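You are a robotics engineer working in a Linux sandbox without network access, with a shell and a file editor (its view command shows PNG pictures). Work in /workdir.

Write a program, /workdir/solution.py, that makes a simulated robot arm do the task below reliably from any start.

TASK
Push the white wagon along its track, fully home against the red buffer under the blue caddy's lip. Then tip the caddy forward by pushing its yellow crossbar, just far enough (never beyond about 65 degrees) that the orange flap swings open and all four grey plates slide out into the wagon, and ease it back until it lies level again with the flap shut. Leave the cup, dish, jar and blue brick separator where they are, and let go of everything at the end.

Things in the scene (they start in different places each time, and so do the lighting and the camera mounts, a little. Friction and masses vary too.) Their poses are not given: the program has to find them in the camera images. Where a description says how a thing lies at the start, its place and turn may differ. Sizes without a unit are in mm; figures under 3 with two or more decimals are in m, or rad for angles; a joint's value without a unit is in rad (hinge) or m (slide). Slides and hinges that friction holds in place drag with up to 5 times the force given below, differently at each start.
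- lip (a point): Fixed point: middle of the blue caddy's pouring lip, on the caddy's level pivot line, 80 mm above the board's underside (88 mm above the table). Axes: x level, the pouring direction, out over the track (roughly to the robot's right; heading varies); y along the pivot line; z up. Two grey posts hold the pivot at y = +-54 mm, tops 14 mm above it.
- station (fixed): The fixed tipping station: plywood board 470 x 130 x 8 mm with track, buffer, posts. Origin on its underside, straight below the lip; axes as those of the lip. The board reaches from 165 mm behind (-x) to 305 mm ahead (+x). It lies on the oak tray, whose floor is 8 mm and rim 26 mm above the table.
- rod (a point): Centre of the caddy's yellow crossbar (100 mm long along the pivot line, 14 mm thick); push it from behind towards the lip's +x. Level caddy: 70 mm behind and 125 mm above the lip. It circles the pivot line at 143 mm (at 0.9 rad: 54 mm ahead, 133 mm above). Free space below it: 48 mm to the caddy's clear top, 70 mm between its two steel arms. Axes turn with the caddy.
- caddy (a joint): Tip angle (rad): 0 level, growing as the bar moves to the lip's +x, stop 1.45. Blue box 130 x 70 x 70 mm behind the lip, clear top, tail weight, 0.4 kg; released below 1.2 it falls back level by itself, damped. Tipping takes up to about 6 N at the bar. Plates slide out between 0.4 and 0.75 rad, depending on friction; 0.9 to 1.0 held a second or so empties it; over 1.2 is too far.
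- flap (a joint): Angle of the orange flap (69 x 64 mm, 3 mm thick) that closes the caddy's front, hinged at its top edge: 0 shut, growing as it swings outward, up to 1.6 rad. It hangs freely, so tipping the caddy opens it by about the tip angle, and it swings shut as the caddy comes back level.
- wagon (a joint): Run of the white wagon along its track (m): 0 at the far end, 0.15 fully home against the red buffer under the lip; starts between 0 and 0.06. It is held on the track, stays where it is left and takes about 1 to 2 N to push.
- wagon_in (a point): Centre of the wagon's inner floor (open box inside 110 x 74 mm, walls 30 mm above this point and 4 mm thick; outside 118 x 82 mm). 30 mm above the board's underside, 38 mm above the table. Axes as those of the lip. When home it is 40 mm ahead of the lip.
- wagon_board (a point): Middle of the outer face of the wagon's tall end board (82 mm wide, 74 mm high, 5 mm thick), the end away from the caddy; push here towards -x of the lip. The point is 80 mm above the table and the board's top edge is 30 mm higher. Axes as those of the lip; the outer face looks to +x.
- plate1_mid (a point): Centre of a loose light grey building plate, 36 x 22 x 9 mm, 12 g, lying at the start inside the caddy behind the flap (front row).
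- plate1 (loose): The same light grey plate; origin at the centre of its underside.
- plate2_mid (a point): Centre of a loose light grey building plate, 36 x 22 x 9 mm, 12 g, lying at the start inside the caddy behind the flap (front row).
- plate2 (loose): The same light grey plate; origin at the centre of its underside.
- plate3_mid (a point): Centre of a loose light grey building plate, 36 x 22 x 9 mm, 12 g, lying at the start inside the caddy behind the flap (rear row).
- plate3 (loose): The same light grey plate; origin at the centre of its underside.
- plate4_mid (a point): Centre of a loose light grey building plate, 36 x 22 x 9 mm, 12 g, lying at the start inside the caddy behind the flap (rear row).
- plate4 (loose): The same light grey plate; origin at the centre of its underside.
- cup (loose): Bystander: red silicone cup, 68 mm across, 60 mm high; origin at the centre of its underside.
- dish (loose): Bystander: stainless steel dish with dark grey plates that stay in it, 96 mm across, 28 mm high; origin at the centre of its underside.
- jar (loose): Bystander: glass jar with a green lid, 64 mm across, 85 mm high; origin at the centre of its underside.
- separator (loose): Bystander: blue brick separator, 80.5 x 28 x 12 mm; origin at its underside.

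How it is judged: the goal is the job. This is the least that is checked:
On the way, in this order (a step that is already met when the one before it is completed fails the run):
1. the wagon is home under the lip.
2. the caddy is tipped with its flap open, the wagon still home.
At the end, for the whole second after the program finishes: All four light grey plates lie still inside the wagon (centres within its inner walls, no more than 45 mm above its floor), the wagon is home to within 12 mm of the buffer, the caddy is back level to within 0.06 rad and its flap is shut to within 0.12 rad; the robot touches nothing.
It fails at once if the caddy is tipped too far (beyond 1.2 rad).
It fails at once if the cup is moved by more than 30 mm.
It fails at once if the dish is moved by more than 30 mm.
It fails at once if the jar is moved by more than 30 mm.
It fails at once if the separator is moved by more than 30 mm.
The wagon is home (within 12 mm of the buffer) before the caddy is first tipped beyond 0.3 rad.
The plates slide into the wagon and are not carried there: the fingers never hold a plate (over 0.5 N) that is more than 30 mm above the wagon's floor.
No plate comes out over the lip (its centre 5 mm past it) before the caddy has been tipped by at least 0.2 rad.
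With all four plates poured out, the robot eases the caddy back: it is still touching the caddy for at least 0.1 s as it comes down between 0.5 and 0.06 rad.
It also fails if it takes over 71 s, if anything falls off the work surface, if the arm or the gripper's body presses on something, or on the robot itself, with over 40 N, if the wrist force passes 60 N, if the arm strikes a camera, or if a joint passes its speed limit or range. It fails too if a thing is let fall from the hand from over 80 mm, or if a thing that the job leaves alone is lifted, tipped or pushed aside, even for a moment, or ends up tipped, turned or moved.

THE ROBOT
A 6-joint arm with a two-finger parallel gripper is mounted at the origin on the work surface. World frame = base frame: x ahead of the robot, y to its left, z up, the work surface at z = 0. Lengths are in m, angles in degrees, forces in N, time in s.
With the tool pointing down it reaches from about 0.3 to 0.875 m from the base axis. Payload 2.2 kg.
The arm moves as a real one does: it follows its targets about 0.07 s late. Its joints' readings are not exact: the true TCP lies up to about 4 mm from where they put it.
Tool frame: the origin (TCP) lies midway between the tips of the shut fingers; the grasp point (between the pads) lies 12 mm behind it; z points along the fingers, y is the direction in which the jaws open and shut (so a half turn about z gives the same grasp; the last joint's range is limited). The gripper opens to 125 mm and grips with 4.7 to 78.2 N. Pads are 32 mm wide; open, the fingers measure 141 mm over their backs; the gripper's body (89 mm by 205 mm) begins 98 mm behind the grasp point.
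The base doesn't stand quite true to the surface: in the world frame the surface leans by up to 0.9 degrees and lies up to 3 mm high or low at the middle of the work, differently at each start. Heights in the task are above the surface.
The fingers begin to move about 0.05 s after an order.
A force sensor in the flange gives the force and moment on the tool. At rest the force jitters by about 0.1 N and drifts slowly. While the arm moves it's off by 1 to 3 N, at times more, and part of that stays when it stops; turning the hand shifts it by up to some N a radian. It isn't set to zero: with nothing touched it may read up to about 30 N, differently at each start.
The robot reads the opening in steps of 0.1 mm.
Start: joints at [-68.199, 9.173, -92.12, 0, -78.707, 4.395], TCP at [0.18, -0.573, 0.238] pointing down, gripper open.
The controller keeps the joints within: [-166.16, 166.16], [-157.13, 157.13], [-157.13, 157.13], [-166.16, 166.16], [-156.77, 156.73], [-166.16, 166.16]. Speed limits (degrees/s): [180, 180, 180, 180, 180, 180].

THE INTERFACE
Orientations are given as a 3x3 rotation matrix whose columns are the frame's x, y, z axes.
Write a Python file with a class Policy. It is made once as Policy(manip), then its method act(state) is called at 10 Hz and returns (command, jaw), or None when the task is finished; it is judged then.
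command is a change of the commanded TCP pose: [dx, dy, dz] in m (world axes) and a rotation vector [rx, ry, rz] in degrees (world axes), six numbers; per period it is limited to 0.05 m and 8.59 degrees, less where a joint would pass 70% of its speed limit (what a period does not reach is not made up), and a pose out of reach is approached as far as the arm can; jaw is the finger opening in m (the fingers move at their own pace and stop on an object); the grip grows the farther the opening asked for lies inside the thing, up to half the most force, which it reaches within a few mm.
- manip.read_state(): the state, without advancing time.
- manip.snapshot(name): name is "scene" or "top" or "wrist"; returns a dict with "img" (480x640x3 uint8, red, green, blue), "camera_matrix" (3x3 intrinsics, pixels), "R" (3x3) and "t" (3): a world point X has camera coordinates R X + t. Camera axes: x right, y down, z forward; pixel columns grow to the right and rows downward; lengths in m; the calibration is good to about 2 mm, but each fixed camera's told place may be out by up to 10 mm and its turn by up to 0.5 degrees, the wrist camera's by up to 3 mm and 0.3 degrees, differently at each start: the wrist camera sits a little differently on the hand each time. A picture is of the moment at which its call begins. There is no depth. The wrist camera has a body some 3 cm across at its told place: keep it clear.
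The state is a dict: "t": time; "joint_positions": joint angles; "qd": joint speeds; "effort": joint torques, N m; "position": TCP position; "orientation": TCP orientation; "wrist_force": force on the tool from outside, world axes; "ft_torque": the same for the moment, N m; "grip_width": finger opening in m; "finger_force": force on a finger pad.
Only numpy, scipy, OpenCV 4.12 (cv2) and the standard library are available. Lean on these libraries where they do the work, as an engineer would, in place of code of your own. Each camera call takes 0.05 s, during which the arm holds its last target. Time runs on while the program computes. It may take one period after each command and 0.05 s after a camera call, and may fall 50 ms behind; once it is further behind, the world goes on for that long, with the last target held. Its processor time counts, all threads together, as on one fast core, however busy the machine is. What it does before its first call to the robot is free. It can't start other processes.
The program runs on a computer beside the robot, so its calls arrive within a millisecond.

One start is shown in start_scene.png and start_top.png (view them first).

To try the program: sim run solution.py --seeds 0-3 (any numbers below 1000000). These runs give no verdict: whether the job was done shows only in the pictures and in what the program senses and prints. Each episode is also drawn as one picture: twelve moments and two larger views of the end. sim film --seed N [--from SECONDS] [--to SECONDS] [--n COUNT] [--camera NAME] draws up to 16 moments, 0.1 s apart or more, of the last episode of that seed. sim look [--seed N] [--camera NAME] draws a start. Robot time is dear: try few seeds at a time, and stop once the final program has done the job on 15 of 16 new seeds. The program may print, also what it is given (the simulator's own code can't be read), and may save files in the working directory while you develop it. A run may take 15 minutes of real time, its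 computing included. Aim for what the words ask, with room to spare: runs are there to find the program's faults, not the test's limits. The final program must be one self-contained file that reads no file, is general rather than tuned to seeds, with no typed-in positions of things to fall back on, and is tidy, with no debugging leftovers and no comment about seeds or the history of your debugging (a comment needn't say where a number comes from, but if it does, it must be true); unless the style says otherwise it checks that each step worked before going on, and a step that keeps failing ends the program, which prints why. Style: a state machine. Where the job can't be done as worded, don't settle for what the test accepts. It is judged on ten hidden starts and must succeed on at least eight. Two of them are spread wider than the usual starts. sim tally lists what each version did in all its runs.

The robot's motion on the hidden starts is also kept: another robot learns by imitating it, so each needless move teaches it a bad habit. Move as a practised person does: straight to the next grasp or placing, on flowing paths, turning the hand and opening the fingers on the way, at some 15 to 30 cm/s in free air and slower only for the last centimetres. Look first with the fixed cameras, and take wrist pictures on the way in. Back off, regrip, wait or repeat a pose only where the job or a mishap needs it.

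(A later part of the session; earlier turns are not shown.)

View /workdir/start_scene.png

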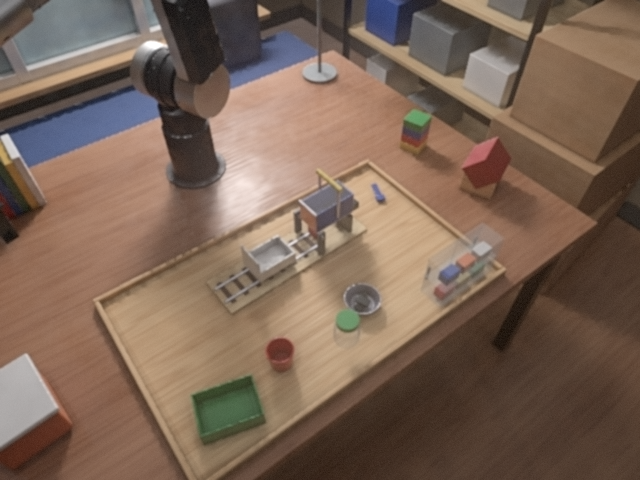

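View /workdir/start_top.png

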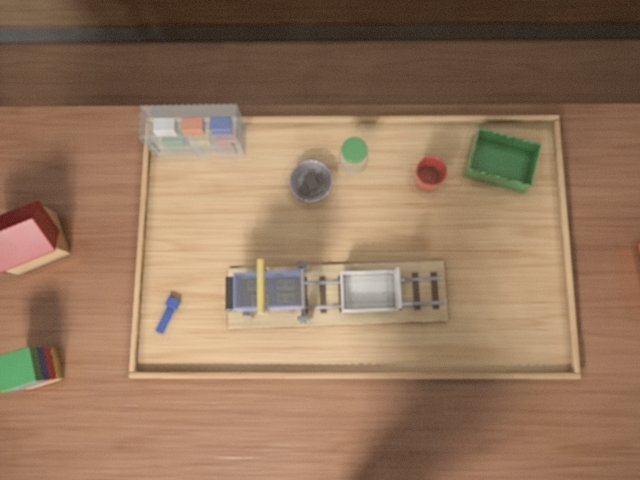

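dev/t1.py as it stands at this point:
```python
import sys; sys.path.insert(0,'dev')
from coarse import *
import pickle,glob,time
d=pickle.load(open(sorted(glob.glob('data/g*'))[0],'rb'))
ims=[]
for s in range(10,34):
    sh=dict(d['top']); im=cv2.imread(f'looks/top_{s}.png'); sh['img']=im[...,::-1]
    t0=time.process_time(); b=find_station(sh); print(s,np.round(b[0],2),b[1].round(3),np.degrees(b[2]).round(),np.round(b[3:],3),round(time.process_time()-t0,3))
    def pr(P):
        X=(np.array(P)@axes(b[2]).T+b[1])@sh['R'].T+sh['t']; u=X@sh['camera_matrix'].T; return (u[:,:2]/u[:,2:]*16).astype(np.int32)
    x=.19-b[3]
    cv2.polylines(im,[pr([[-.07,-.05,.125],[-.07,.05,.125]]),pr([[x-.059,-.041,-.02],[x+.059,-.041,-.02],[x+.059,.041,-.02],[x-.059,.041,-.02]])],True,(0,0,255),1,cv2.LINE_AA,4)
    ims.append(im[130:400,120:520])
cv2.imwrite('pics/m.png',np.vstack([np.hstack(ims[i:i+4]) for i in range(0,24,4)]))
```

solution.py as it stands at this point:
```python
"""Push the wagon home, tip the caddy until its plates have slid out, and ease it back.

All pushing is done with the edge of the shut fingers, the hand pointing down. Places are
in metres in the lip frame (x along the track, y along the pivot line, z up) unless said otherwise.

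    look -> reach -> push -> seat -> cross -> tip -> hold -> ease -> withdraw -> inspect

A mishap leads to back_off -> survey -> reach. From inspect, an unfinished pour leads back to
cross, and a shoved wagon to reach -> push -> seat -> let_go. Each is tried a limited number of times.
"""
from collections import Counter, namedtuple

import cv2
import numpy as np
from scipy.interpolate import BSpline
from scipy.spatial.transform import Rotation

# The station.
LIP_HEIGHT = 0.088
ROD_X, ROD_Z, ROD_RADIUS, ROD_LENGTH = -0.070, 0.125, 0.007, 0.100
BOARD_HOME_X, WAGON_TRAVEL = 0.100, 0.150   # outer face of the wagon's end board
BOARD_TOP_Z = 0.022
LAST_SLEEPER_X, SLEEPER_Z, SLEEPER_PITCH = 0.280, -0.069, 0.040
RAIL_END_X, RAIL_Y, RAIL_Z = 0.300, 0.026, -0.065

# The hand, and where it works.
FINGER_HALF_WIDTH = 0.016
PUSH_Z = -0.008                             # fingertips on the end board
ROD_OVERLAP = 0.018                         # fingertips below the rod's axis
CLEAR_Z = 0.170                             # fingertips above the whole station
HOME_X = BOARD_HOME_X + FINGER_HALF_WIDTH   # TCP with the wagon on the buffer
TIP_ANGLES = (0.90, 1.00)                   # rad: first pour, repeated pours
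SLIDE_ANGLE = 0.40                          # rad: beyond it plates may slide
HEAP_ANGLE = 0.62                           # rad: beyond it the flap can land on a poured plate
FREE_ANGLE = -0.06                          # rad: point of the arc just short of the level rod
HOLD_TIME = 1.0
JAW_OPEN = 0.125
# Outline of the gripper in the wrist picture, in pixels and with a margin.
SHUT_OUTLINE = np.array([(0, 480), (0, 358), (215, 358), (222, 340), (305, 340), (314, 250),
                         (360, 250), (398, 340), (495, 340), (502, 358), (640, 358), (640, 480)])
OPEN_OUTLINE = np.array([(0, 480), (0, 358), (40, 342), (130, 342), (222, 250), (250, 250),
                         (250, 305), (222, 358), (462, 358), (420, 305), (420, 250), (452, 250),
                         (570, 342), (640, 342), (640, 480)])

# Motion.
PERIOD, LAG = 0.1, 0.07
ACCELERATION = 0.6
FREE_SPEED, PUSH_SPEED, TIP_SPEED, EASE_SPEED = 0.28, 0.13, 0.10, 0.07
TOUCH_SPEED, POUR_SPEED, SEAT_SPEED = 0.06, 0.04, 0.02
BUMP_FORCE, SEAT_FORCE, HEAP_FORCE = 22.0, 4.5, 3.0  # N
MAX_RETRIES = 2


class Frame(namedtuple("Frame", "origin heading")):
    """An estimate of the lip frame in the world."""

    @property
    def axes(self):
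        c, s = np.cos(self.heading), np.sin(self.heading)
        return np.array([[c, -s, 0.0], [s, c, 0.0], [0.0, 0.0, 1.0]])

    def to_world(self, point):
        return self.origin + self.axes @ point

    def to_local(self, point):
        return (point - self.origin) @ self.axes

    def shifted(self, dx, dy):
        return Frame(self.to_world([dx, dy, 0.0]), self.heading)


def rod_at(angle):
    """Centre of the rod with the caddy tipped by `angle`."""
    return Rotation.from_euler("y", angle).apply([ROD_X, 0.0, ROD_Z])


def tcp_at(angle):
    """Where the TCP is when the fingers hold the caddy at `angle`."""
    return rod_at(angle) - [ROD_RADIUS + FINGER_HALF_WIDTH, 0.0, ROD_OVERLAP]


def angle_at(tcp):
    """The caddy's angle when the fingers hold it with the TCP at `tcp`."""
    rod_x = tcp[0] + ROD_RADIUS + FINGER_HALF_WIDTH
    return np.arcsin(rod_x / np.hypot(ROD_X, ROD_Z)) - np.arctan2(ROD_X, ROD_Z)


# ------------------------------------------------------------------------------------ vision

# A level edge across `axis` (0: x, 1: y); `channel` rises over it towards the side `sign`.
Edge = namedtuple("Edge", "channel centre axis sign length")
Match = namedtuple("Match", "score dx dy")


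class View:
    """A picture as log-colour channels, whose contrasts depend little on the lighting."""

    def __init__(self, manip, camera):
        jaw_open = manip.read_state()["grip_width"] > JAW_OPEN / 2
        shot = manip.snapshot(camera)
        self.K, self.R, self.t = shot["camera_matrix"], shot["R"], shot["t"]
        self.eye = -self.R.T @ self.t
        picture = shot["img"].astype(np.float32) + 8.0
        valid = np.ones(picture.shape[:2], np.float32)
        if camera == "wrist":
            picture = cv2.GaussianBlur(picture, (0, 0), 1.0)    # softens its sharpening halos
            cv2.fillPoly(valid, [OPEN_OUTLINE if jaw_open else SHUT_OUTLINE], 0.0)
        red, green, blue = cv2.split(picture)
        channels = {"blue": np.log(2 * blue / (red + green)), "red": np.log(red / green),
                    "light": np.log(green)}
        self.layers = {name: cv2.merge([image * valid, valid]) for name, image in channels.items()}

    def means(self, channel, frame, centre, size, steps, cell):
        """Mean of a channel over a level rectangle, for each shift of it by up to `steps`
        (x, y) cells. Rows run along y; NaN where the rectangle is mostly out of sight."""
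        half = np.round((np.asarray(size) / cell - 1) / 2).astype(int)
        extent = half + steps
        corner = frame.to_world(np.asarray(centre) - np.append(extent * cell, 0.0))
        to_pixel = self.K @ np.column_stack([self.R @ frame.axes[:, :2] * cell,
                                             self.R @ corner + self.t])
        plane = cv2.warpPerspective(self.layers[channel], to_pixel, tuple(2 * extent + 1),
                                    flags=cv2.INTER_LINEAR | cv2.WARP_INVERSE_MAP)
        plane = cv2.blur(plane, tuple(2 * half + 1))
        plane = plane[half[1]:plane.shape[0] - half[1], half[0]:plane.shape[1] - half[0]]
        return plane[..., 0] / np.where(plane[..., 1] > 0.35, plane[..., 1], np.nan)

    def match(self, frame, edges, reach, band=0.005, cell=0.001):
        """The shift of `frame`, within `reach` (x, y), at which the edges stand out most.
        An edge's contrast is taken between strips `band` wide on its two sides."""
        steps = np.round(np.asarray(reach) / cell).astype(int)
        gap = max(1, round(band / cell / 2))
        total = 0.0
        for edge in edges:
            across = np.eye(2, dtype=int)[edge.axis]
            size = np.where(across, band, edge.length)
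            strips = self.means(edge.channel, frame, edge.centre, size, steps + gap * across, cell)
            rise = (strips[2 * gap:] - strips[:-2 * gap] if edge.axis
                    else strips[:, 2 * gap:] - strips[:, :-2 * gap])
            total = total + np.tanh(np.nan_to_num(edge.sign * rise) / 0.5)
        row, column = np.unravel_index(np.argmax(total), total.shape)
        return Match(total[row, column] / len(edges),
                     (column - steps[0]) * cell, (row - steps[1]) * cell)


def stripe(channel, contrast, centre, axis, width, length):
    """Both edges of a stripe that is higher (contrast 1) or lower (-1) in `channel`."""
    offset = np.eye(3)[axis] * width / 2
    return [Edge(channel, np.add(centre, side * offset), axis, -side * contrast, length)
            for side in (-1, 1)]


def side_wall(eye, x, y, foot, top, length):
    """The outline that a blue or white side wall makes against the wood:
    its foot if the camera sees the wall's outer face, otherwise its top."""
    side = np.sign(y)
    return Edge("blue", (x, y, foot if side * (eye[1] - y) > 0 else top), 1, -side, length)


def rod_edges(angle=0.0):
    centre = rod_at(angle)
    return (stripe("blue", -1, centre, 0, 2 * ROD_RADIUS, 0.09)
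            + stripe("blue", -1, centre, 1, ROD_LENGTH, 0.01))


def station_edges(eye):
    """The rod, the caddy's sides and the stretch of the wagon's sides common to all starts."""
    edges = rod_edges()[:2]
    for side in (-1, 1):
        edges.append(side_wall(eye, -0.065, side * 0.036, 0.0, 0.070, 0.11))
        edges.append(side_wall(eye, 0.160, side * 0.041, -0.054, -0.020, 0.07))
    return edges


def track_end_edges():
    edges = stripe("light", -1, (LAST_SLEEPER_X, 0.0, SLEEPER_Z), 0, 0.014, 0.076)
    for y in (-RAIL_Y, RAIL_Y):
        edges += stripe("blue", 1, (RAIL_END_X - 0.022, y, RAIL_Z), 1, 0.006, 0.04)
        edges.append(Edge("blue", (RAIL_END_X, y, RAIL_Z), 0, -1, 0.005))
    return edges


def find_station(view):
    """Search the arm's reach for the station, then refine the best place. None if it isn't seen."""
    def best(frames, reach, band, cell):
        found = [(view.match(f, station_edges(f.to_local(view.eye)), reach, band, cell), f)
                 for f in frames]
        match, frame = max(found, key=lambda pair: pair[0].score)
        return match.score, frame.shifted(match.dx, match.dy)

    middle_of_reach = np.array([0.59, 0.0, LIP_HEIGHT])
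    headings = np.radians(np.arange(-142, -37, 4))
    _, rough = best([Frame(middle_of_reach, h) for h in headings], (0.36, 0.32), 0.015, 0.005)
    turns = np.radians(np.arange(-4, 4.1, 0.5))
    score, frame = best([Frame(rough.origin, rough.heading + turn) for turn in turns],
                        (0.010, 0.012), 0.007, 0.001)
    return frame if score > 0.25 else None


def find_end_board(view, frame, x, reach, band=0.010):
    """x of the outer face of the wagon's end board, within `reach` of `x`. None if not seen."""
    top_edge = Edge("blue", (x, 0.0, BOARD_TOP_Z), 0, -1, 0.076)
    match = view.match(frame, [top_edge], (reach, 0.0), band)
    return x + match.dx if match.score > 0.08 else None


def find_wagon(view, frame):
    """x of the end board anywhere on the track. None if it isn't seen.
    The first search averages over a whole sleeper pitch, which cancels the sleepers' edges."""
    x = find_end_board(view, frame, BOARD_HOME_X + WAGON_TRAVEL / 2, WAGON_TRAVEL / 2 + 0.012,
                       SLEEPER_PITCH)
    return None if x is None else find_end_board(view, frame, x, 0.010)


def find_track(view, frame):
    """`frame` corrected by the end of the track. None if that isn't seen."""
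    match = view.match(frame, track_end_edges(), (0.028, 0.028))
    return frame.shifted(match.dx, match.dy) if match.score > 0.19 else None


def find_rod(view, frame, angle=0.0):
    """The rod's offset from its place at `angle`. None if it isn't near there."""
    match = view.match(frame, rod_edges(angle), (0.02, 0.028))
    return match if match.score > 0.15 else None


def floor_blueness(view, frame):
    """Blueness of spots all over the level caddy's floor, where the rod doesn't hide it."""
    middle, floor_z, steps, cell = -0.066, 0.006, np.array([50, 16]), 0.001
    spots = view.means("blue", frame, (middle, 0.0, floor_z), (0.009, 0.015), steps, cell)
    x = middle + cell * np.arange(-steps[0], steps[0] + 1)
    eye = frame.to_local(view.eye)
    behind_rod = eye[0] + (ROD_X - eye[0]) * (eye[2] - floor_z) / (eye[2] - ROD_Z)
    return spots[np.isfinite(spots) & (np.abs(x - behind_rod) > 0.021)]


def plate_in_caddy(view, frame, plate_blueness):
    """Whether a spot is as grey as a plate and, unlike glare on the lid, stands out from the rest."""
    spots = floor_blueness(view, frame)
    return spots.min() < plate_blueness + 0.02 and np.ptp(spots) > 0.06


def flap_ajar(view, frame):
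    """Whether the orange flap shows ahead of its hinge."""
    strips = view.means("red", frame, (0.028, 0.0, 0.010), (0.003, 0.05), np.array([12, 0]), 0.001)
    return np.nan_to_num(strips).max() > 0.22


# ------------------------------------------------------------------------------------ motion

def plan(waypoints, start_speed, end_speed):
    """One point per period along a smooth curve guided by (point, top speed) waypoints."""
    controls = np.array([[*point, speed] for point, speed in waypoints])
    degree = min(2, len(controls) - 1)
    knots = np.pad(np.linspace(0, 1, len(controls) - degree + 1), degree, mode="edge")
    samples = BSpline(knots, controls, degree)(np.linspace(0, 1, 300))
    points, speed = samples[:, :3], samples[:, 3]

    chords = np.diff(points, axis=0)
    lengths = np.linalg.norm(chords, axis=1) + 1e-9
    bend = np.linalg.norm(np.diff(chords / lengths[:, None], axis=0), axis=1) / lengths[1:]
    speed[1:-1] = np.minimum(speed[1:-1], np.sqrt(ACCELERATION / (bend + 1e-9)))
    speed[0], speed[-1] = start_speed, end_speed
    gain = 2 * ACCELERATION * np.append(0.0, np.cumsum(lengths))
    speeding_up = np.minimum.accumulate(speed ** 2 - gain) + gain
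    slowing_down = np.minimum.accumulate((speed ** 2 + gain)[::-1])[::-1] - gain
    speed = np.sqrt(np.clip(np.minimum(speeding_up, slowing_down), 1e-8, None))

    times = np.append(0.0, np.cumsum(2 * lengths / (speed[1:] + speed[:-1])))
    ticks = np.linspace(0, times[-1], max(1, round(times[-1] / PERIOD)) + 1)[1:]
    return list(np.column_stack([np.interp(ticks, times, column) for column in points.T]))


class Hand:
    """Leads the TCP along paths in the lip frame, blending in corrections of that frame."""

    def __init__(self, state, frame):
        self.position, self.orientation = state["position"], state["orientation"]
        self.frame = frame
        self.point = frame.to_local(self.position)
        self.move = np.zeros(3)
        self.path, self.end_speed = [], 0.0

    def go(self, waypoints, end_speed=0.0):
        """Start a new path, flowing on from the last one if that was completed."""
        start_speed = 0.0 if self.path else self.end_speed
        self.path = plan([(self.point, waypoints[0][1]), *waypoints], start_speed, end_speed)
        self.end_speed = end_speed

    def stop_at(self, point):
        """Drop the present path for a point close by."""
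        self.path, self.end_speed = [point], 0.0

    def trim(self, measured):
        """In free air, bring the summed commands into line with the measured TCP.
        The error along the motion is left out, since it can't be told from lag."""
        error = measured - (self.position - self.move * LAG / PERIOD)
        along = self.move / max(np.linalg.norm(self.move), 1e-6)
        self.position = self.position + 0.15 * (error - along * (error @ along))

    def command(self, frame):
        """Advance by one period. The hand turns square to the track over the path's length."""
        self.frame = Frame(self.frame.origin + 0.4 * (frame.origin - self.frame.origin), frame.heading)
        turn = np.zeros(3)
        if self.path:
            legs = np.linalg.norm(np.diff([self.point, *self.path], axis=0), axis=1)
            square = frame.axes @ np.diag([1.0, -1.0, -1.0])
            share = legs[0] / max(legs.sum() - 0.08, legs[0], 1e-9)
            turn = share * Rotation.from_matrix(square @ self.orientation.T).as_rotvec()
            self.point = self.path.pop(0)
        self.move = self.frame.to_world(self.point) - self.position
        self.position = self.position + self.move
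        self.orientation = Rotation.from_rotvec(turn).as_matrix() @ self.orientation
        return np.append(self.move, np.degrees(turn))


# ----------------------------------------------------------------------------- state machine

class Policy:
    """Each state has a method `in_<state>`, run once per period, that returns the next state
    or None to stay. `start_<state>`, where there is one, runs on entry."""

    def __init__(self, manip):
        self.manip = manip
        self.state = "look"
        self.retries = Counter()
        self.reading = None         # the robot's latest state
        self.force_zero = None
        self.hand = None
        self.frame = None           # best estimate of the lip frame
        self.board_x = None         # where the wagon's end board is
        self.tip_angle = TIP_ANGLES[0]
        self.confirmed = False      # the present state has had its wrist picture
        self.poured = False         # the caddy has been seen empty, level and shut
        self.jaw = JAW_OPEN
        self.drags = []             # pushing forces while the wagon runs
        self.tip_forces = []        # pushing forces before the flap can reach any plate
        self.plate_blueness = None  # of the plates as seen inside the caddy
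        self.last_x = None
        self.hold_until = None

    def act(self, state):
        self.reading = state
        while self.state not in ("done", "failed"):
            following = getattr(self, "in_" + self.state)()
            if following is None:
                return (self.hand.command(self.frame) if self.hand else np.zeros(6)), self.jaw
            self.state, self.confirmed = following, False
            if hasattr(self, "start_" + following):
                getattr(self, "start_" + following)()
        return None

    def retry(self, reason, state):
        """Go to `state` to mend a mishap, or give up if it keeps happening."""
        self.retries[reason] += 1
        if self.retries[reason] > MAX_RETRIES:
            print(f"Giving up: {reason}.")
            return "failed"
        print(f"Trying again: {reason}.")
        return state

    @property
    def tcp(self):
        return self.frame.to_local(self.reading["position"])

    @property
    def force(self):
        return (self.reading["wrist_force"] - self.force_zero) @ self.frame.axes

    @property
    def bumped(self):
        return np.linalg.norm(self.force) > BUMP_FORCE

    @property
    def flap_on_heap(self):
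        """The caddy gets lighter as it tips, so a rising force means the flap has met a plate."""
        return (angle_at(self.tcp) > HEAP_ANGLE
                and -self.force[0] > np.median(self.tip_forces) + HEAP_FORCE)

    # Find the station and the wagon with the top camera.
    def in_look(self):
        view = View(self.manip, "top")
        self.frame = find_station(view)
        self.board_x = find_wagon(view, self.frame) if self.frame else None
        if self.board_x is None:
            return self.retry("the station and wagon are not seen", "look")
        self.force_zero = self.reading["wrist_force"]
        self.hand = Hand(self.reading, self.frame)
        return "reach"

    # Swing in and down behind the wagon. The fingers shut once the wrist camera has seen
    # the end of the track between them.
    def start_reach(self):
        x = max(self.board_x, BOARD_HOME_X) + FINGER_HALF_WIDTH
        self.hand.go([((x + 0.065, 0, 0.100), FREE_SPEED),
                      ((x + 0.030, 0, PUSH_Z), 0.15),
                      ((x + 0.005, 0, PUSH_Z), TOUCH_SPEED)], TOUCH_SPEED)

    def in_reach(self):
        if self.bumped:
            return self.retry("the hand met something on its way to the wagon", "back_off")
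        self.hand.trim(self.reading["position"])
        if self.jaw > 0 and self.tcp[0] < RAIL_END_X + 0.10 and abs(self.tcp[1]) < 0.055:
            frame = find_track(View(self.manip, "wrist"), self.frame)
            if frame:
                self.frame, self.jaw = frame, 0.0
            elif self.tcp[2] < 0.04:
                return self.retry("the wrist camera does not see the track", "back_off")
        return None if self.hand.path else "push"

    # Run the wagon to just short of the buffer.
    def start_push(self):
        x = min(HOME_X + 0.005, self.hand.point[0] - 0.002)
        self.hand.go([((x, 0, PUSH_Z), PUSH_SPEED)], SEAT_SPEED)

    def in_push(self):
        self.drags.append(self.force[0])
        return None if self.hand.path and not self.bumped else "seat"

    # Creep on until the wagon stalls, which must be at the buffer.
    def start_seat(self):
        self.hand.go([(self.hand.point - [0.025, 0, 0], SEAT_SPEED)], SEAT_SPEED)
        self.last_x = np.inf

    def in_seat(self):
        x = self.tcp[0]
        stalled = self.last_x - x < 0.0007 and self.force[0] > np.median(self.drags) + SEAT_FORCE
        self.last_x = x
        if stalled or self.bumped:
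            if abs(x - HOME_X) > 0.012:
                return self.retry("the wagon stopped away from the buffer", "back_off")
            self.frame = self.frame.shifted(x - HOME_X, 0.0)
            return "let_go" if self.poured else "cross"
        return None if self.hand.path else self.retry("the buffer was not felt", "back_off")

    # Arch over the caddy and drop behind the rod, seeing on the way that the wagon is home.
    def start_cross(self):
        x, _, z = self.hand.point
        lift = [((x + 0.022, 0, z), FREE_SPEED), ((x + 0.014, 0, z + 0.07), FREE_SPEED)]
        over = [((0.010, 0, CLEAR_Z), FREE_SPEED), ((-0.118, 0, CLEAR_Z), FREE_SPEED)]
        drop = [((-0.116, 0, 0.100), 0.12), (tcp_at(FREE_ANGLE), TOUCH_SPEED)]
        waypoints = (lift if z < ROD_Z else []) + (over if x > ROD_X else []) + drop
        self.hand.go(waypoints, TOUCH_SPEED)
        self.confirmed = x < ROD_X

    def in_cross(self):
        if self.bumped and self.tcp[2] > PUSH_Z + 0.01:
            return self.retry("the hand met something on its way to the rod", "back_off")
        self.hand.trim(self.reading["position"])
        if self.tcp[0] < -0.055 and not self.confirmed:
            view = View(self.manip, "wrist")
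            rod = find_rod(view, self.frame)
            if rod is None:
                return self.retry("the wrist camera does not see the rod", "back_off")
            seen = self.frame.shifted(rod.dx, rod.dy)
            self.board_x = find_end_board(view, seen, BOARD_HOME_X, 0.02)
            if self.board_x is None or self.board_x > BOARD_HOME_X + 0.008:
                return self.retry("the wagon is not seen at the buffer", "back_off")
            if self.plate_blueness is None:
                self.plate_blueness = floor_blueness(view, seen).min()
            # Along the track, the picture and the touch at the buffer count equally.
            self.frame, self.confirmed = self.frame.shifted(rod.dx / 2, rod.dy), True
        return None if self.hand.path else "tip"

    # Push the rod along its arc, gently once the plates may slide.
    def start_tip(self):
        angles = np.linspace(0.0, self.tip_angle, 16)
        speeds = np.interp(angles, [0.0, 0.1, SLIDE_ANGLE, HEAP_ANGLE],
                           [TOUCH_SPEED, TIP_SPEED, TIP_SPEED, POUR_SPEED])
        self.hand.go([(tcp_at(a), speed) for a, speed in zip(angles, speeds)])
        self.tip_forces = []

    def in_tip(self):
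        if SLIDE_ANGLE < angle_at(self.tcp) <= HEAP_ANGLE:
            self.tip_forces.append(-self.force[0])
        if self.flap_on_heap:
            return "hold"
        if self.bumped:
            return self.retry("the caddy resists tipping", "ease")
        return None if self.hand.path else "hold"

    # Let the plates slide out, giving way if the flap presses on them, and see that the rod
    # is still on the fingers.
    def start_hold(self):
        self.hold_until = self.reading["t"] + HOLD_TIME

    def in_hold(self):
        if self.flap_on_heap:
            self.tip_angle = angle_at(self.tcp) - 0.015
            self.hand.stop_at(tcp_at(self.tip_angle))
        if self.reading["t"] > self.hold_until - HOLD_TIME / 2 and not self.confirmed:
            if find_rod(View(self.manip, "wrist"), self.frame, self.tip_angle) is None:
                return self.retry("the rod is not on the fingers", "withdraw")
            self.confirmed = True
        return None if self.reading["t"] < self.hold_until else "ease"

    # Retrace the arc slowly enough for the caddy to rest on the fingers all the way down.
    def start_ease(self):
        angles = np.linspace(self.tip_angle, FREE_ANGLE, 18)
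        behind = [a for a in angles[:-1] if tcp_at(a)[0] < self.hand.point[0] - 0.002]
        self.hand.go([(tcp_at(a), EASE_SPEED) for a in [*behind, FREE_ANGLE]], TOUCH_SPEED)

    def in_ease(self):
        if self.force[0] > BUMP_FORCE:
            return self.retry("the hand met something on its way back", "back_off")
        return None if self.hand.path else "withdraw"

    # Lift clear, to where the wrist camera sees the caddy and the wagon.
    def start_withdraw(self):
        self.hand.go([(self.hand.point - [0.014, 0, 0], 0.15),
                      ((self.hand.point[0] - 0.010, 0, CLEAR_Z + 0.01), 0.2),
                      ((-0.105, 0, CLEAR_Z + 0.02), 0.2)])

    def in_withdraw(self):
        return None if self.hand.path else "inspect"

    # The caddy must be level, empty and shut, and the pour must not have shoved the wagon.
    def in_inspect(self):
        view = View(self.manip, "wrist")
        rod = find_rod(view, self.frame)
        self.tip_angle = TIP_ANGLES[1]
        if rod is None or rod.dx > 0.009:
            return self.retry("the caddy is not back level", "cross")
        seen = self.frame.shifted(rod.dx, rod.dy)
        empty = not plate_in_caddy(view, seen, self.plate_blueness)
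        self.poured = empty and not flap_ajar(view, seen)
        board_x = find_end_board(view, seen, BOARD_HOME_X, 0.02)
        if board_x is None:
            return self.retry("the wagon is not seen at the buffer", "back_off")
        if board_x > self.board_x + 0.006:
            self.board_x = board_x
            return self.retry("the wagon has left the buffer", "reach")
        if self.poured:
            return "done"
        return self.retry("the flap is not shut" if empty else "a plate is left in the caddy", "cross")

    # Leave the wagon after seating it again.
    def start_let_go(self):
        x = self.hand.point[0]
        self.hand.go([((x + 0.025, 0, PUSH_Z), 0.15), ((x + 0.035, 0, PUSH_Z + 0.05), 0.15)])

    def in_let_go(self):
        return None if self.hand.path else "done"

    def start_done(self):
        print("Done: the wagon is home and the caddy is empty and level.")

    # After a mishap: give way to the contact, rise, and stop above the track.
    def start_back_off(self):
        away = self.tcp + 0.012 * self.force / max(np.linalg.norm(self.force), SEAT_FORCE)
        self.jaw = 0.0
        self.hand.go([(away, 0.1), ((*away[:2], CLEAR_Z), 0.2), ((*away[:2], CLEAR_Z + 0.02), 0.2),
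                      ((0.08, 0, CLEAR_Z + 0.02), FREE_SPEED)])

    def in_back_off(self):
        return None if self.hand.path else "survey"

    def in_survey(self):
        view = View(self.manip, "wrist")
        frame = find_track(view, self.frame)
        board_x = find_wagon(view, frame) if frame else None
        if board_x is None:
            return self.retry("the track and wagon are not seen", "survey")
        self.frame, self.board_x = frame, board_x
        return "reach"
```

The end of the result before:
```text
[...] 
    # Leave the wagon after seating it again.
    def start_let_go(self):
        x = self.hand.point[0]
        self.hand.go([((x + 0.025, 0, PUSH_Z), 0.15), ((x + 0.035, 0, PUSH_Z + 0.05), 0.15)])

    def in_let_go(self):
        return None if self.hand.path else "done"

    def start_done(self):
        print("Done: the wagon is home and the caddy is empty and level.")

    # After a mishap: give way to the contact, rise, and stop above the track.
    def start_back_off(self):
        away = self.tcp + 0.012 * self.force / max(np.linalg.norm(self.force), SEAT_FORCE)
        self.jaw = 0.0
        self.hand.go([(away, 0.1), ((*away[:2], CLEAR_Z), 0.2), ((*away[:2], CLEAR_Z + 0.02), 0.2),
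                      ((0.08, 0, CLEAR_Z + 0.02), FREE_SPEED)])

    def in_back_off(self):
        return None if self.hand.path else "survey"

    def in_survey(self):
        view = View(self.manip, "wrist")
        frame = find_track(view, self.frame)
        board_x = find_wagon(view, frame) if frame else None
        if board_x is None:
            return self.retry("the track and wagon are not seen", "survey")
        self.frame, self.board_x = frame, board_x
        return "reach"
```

```bash
cd /workdir; python3 - <<'E'
s=open('solution.py').read()
def rep(a,b):
    global s
    assert s.count(a)==1,a
    s=s.replace(a,b)
rep("(0.028, 0.028))","(0.028, 0.036))")
rep("self.board_x > BOARD_HOME_X + 0.008","self.board_x > BOARD_HOME_X + 0.010")
rep('''            self.frame, self.confirmed = self.frame.shifted(rod.dx / 2, rod.dy), True
''','''            self.level_dx = rod.dx / 2
            self.frame, self.confirmed = self.frame.shifted(rod.dx / 2, rod.dy), True
''')
rep("rod.dx > 0.009","rod.dx > self.level_dx + 0.006")
rep("        self.last_x = None\n","        self.level_dx = None        # offset at which the wrist camera sees the level rod\n        self.last_x = None\n")
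rep('''        self.frame = Frame(self.frame.origin + 0.4 * (frame.origin - self.frame.origin), frame.heading)
''','''        origin = self.frame.origin + 0.4 * (frame.origin - self.frame.origin)
        self.frame = Frame(origin, frame.heading)
''')
rep('''        return self.retry("the flap is not shut" if empty else "a plate is left in the caddy", "cross")
''','''        fault = "the flap is not shut" if empty else "a plate is left in the caddy"
        return self.retry(fault, "cross")
''')
rep("flap_on_heap(self)","flap_on_heap(self)")
open('solution.py','w').write(s)
E
sim run solution.py --seeds 100-103
cat > dev/ends.py <<'E'
import sys,glob,cv2,numpy as np,os
ims=[]
for s in sys.argv[1:]:
    im=cv2.imread(max(glob.glob(f'pics/film_*_{s}.png'),key=os.path.getmtime))
    a=cv2.resize(im[675:945,245:395],None,fx=2.4,fy=2.4,interpolation=cv2.INTER_CUBIC); cv2.putText(a,s,(5,25),0,.9,(255,255,255),2)
    b=cv2.resize(im[755:1055,680:1160],(720,450))
    ims.append((a,im[755:1055,700:1150]))
cv2.imwrite('pics/m.png',np.vstack([np.hstack([cv2.copyMakeBorder(a,0,0,45,45,0) for a,b in ims]),np.hstack([b for a,b in ims])]))
E
python3 dev/ends.py 100 101 102 103
```

View /workdir/pics/m.png

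```text
seed 100: ran (14.22 s, 0.07 s of it while the program computed)
  peaks (forces smoothed over 0.04 s; joint_speed as a share of its limit): {'wrist_N': 8.45, 'joint_speed': 0.28}
  printed:
    Done: the wagon is home and the caddy is empty and level.
seed 101: ran (14.42 s, 0.07 s of it while the program computed)
  peaks (forces smoothed over 0.04 s; joint_speed as a share of its limit): {'wrist_N': 12.53, 'joint_speed': 0.2}
  printed:
    Done: the wagon is home and the caddy is empty and level.
seed 102: ran (14.82 s, 0.07 s of it while the program computed)
  peaks (forces smoothed over 0.04 s; joint_speed as a share of its limit): {'wrist_N': 10.63, 'joint_speed': 0.23}
  printed:
    Done: the wagon is home and the caddy is empty and level.
seed 103: ran (14.31 s, 0.06 s of it while the program computed)
  peaks (forces smoothed over 0.04 s; joint_speed as a share of its limit): {'wrist_N': 12.24, 'joint_speed': 0.19}
  printed:
    Done: the wagon is home and the caddy is empty and level.
seed 100 drawn, picture: /workdir/pics/film_28_100.png
seed 101 drawn, picture: /workdir/pics/film_28_101.png
seed 102 drawn, picture: /workdir/pics/film_28_102.png
seed 103 drawn, picture: /workdir/pics/film_28_103.png
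4 run
```

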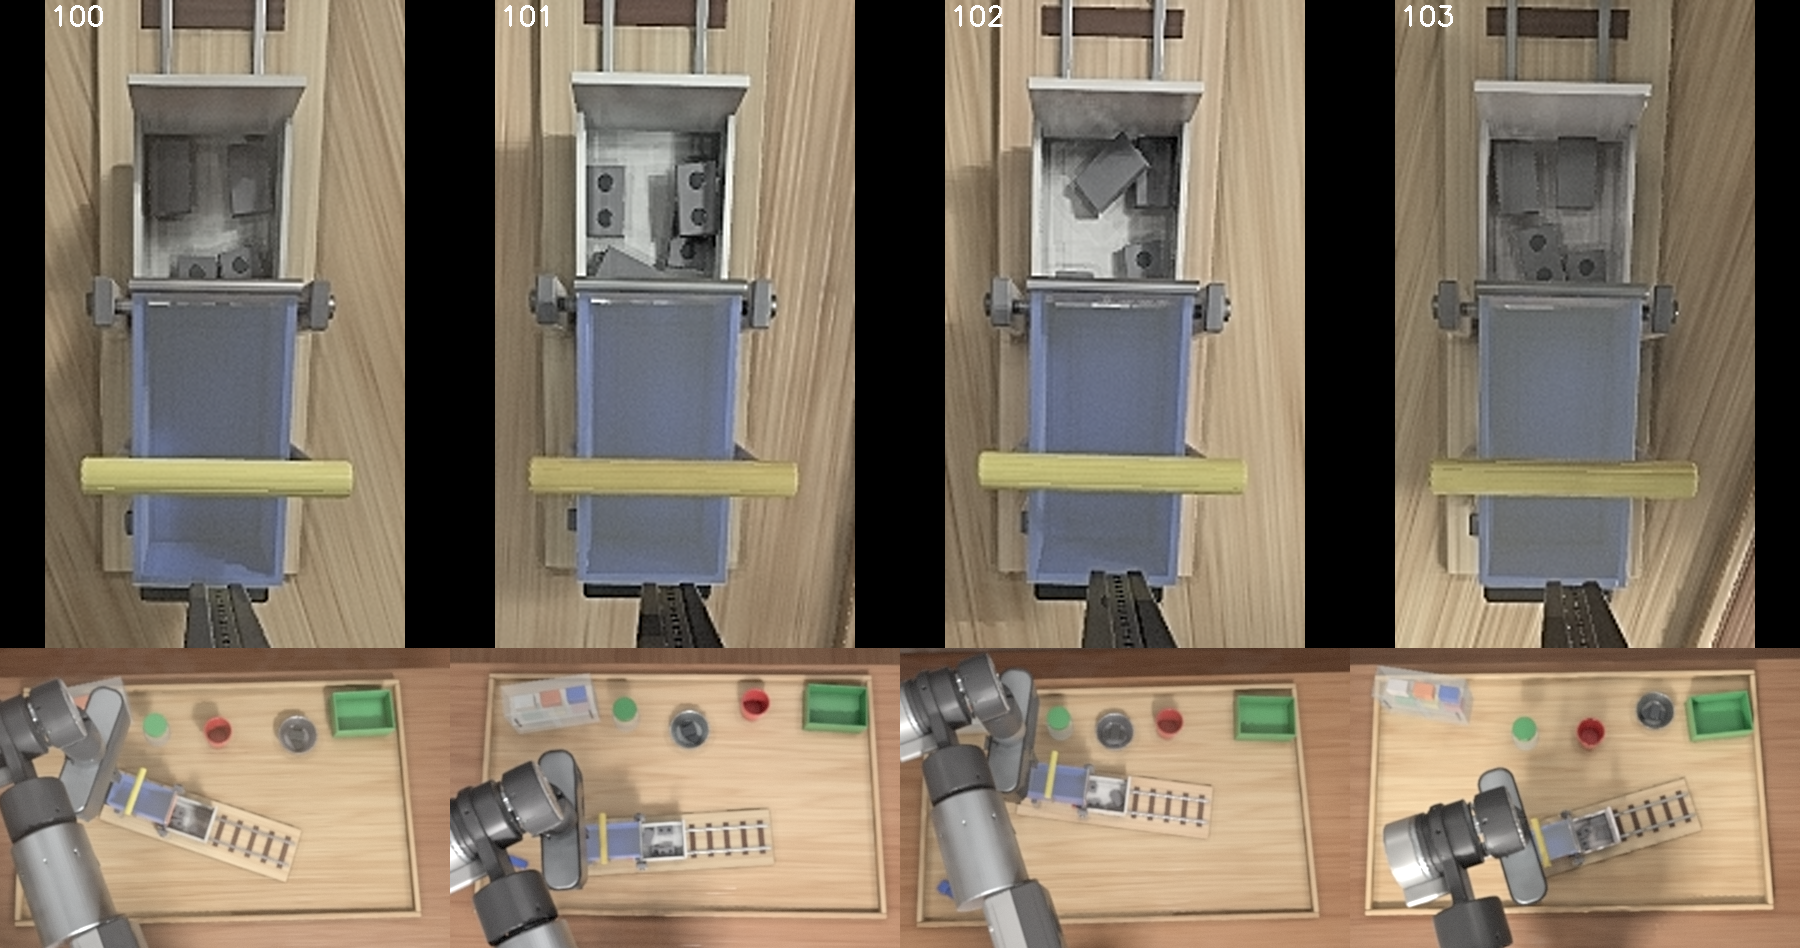

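```bash
cd /workdir; sim run solution.py --seeds 104-107 | grep -v drawn; python3 dev/ends.py 104 105 106 107; cp pics/m.png pics/a.png; sim run solution.py --seeds 108-111 | grep -v drawn; python3 dev/ends.py 108 109 110 111
```

View /workdir/pics/a.png

View /workdir/pics/m.png

```text
seed 104: ran (14.22 s, 0.07 s of it while the program computed)
  peaks (forces smoothed over 0.04 s; joint_speed as a share of its limit): {'wrist_N': 11.67, 'joint_speed': 0.28}
  printed:
    Done: the wagon is home and the caddy is empty and level.
seed 105: ran (14.7 s, 0.05 s of it while the program computed)
  peaks (forces smoothed over 0.04 s; joint_speed as a share of its limit): {'wrist_N': 10.09, 'joint_speed': 0.2}
  printed:
    Done: the wagon is home and the caddy is empty and level.
seed 106: ran (13.32 s, 0.07 s of it while the program computed)
  peaks (forces smoothed over 0.04 s; joint_speed as a share of its limit): {'wrist_N': 11.54, 'joint_speed': 0.22}
  printed:
    Done: the wagon is home and the caddy is empty and level.
seed 107: ran (14.55 s)
  peaks (forces smoothed over 0.04 s; joint_speed as a share of its limit): {'wrist_N': 7.99, 'joint_speed': 0.19}
  printed:
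    Done: the wagon is home and the caddy is empty and level.
4 run
seed 108: ran (14.32 s, 0.07 s of it while the program computed)
  peaks (forces smoothed over 0.04 s; joint_speed as a share of its limit): {'wrist_N': 14.1, 'joint_speed': 0.26}
  printed:
    Done: the wagon is home and the caddy is empty and level.
seed 109: ran (15.03 s, 0.08 s of it while the program computed)
  peaks (forces smoothed over 0.04 s; joint_speed as a share of its limit): {'wrist_N': 11.89, 'joint_speed': 0.23}
  printed:
    Done: the wagon is home and the caddy is empty and level.
seed 110: ran (14.53 s, 0.08 s of it while the program computed)
  peaks (forces smoothed over 0.04 s; joint_speed as a share of its limit): {'wrist_N': 8.58, 'joint_speed': 0.21}
  printed:
    Done: the wagon is home and the caddy is empty and level.
seed 111: ran (14.32 s, 0.07 s of it while the program computed)
  peaks (forces smoothed over 0.04 s; joint_speed as a share of its limit): {'wrist_N': 9.97, 'joint_speed': 0.18}
  printed:
    Done: the wagon is home and the caddy is empty and level.
4 run
```

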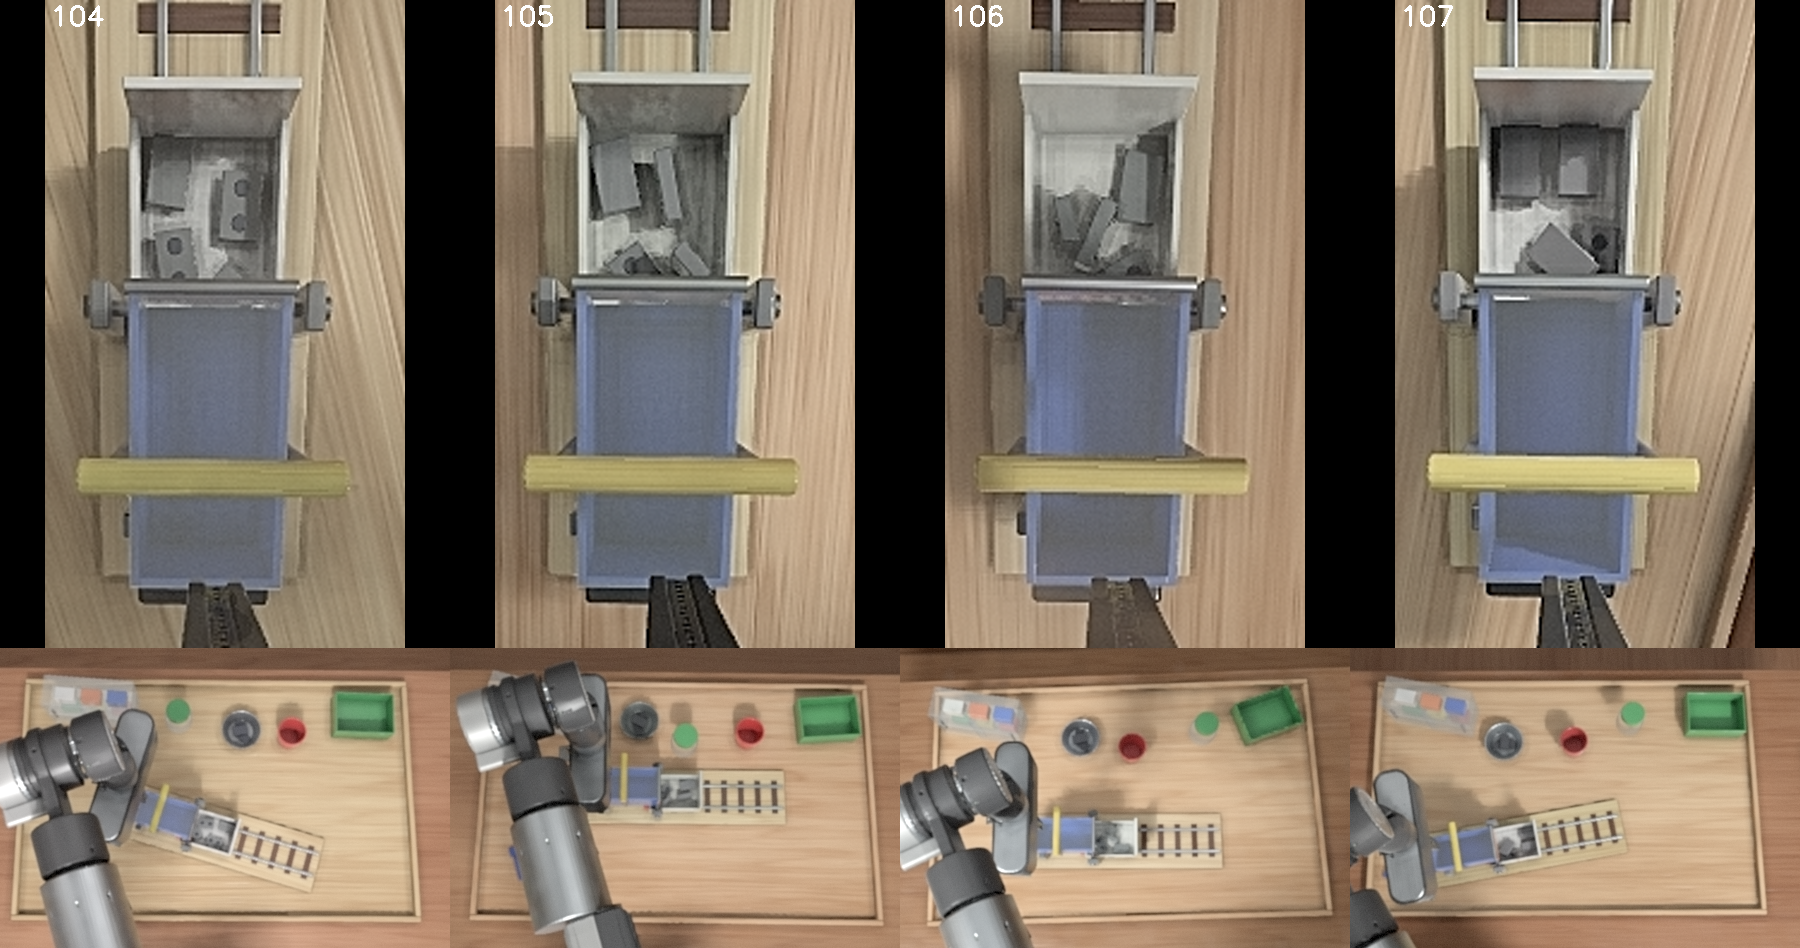

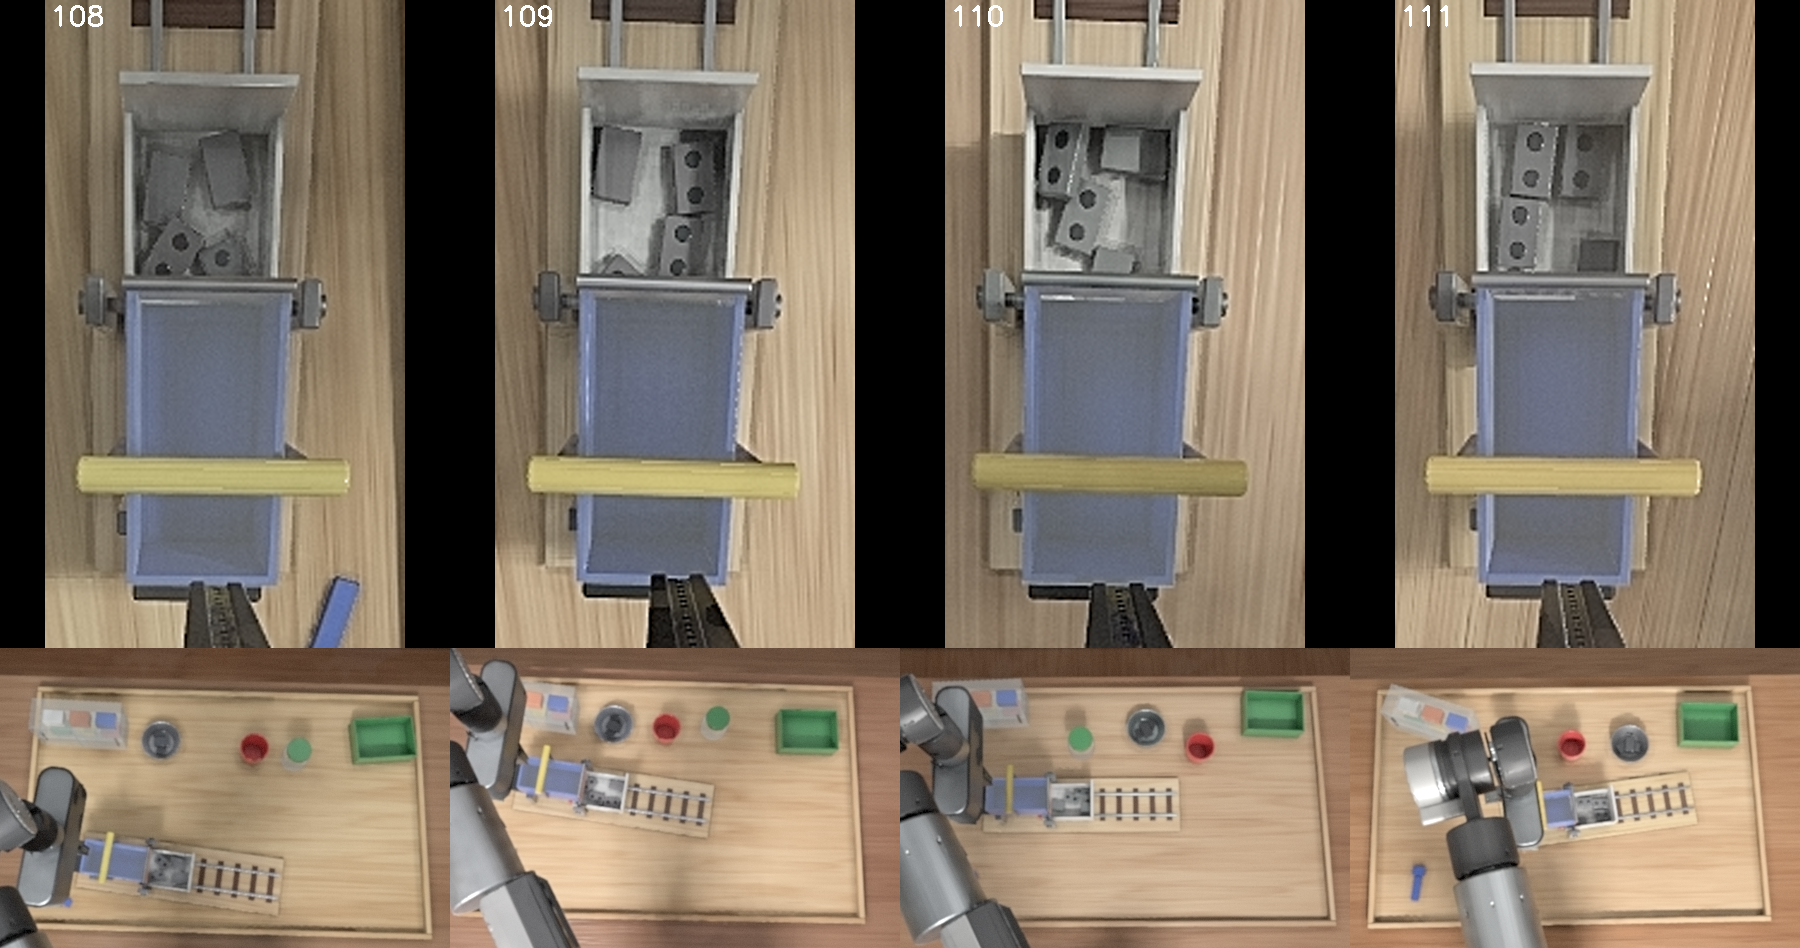

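```bash
cd /workdir; sim run solution.py --seeds 112-115 | grep -v drawn; python3 dev/ends.py 112 113 114 115; sim tally
```

View /workdir/pics/m.png

```text
seed 112: ran (14.42 s, 0.07 s of it while the program computed)
  peaks (forces smoothed over 0.04 s; joint_speed as a share of its limit): {'wrist_N': 9.34, 'joint_speed': 0.3}
  printed:
    Done: the wagon is home and the caddy is empty and level.
seed 113: ran (13.12 s, 0.07 s of it while the program computed)
  peaks (forces smoothed over 0.04 s; joint_speed as a share of its limit): {'wrist_N': 11.23, 'joint_speed': 0.19}
  printed:
    Done: the wagon is home and the caddy is empty and level.
seed 114: ran (14.32 s, 0.07 s of it while the program computed)
  peaks (forces smoothed over 0.04 s; joint_speed as a share of its limit): {'wrist_N': 11.31, 'joint_speed': 0.18}
  printed:
    Done: the wagon is home and the caddy is empty and level.
seed 115: ran (15.22 s, 0.07 s of it while the program computed)
  peaks (forces smoothed over 0.04 s; joint_speed as a share of its limit): {'wrist_N': 10.32, 'joint_speed': 0.17}
  printed:
    Done: the wagon is home and the caddy is empty and level.
4 run
version 1, dev/grab.py: 2 runs, on seeds 0-1; peak wrist force 0 N, highest fall 0 mm, largest shift of a thing to be left alone 0 mm
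version 2, dev/explore.py: 1 runs, on seeds 0; peak wrist force 15 N, highest fall 19 mm, largest shift of a thing to be left alone 0 mm
version 3, dev/logged.py: 3 runs, on seeds 1-3; peak wrist force 12 N, highest fall 23 mm, largest shift of a thing to be left alone 0 mm
version 4, dev/logged.py: 4 runs, on seeds 2,12,14,25; peak wrist force 13 N, highest fall 22 mm, largest shift of a thing to be left alone 0 mm
version 5, dev/logged.py: 3 runs, on seeds 17,25,31; peak wrist force 13 N, highest fall 22 mm, largest shift of a thing to be left alone 0 mm
version 6, dev/fault.py: 1 runs, on seeds 5; peak wrist force 9 N, highest fall 19 mm, largest shift of a thing to be left alone 0 mm
version 7, dev/fault.py: 1 runs, on seeds 25; peak wrist force 26 N, highest fall 15 mm, largest shift of a thing to be left alone 0 mm
version 8, dev/logged.py: 6 runs, on seeds 40-45; peak wrist force 12 N, highest fall 22 mm, largest shift of a thing to be left alone 0 mm
version 9, dev/logged.py: 3 runs, on seeds 25,43,46; peak wrist force 12 N, highest fall 23 mm, largest shift of a thing to be left alone 0 mm
version 10, solution.py as it stands: 16 runs, on seeds 100-115; peak wrist force 14 N, highest fall 26 mm, largest shift of a thing to be left alone 0 mm
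```

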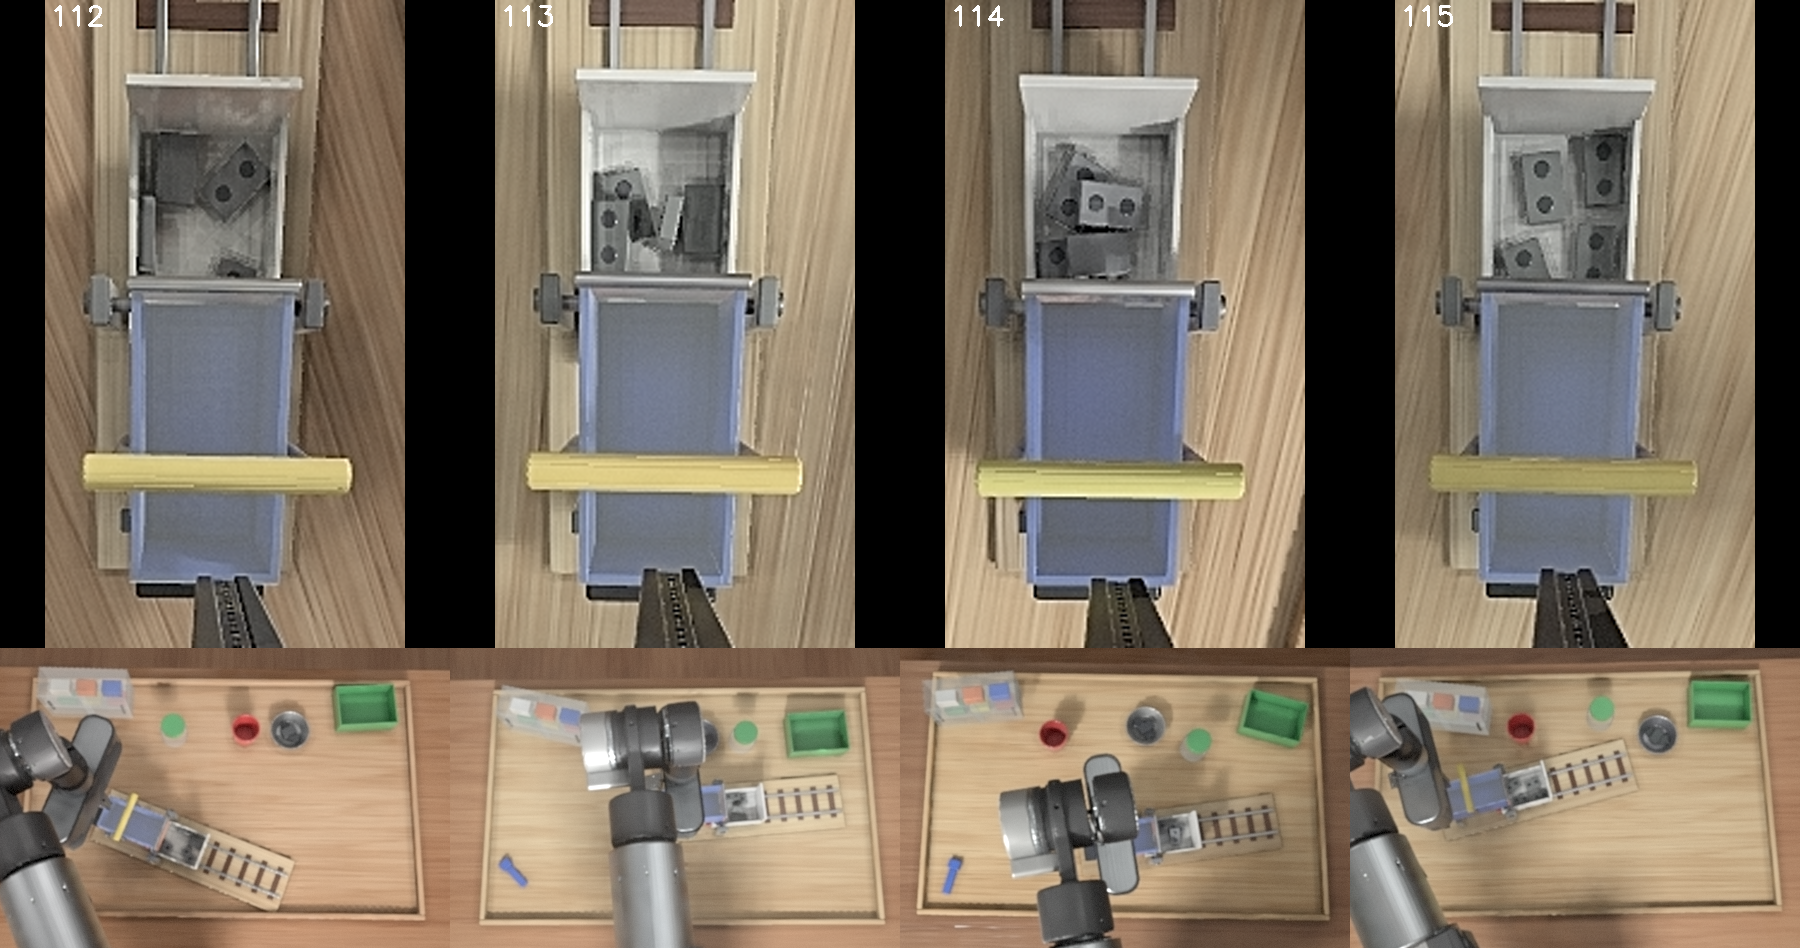

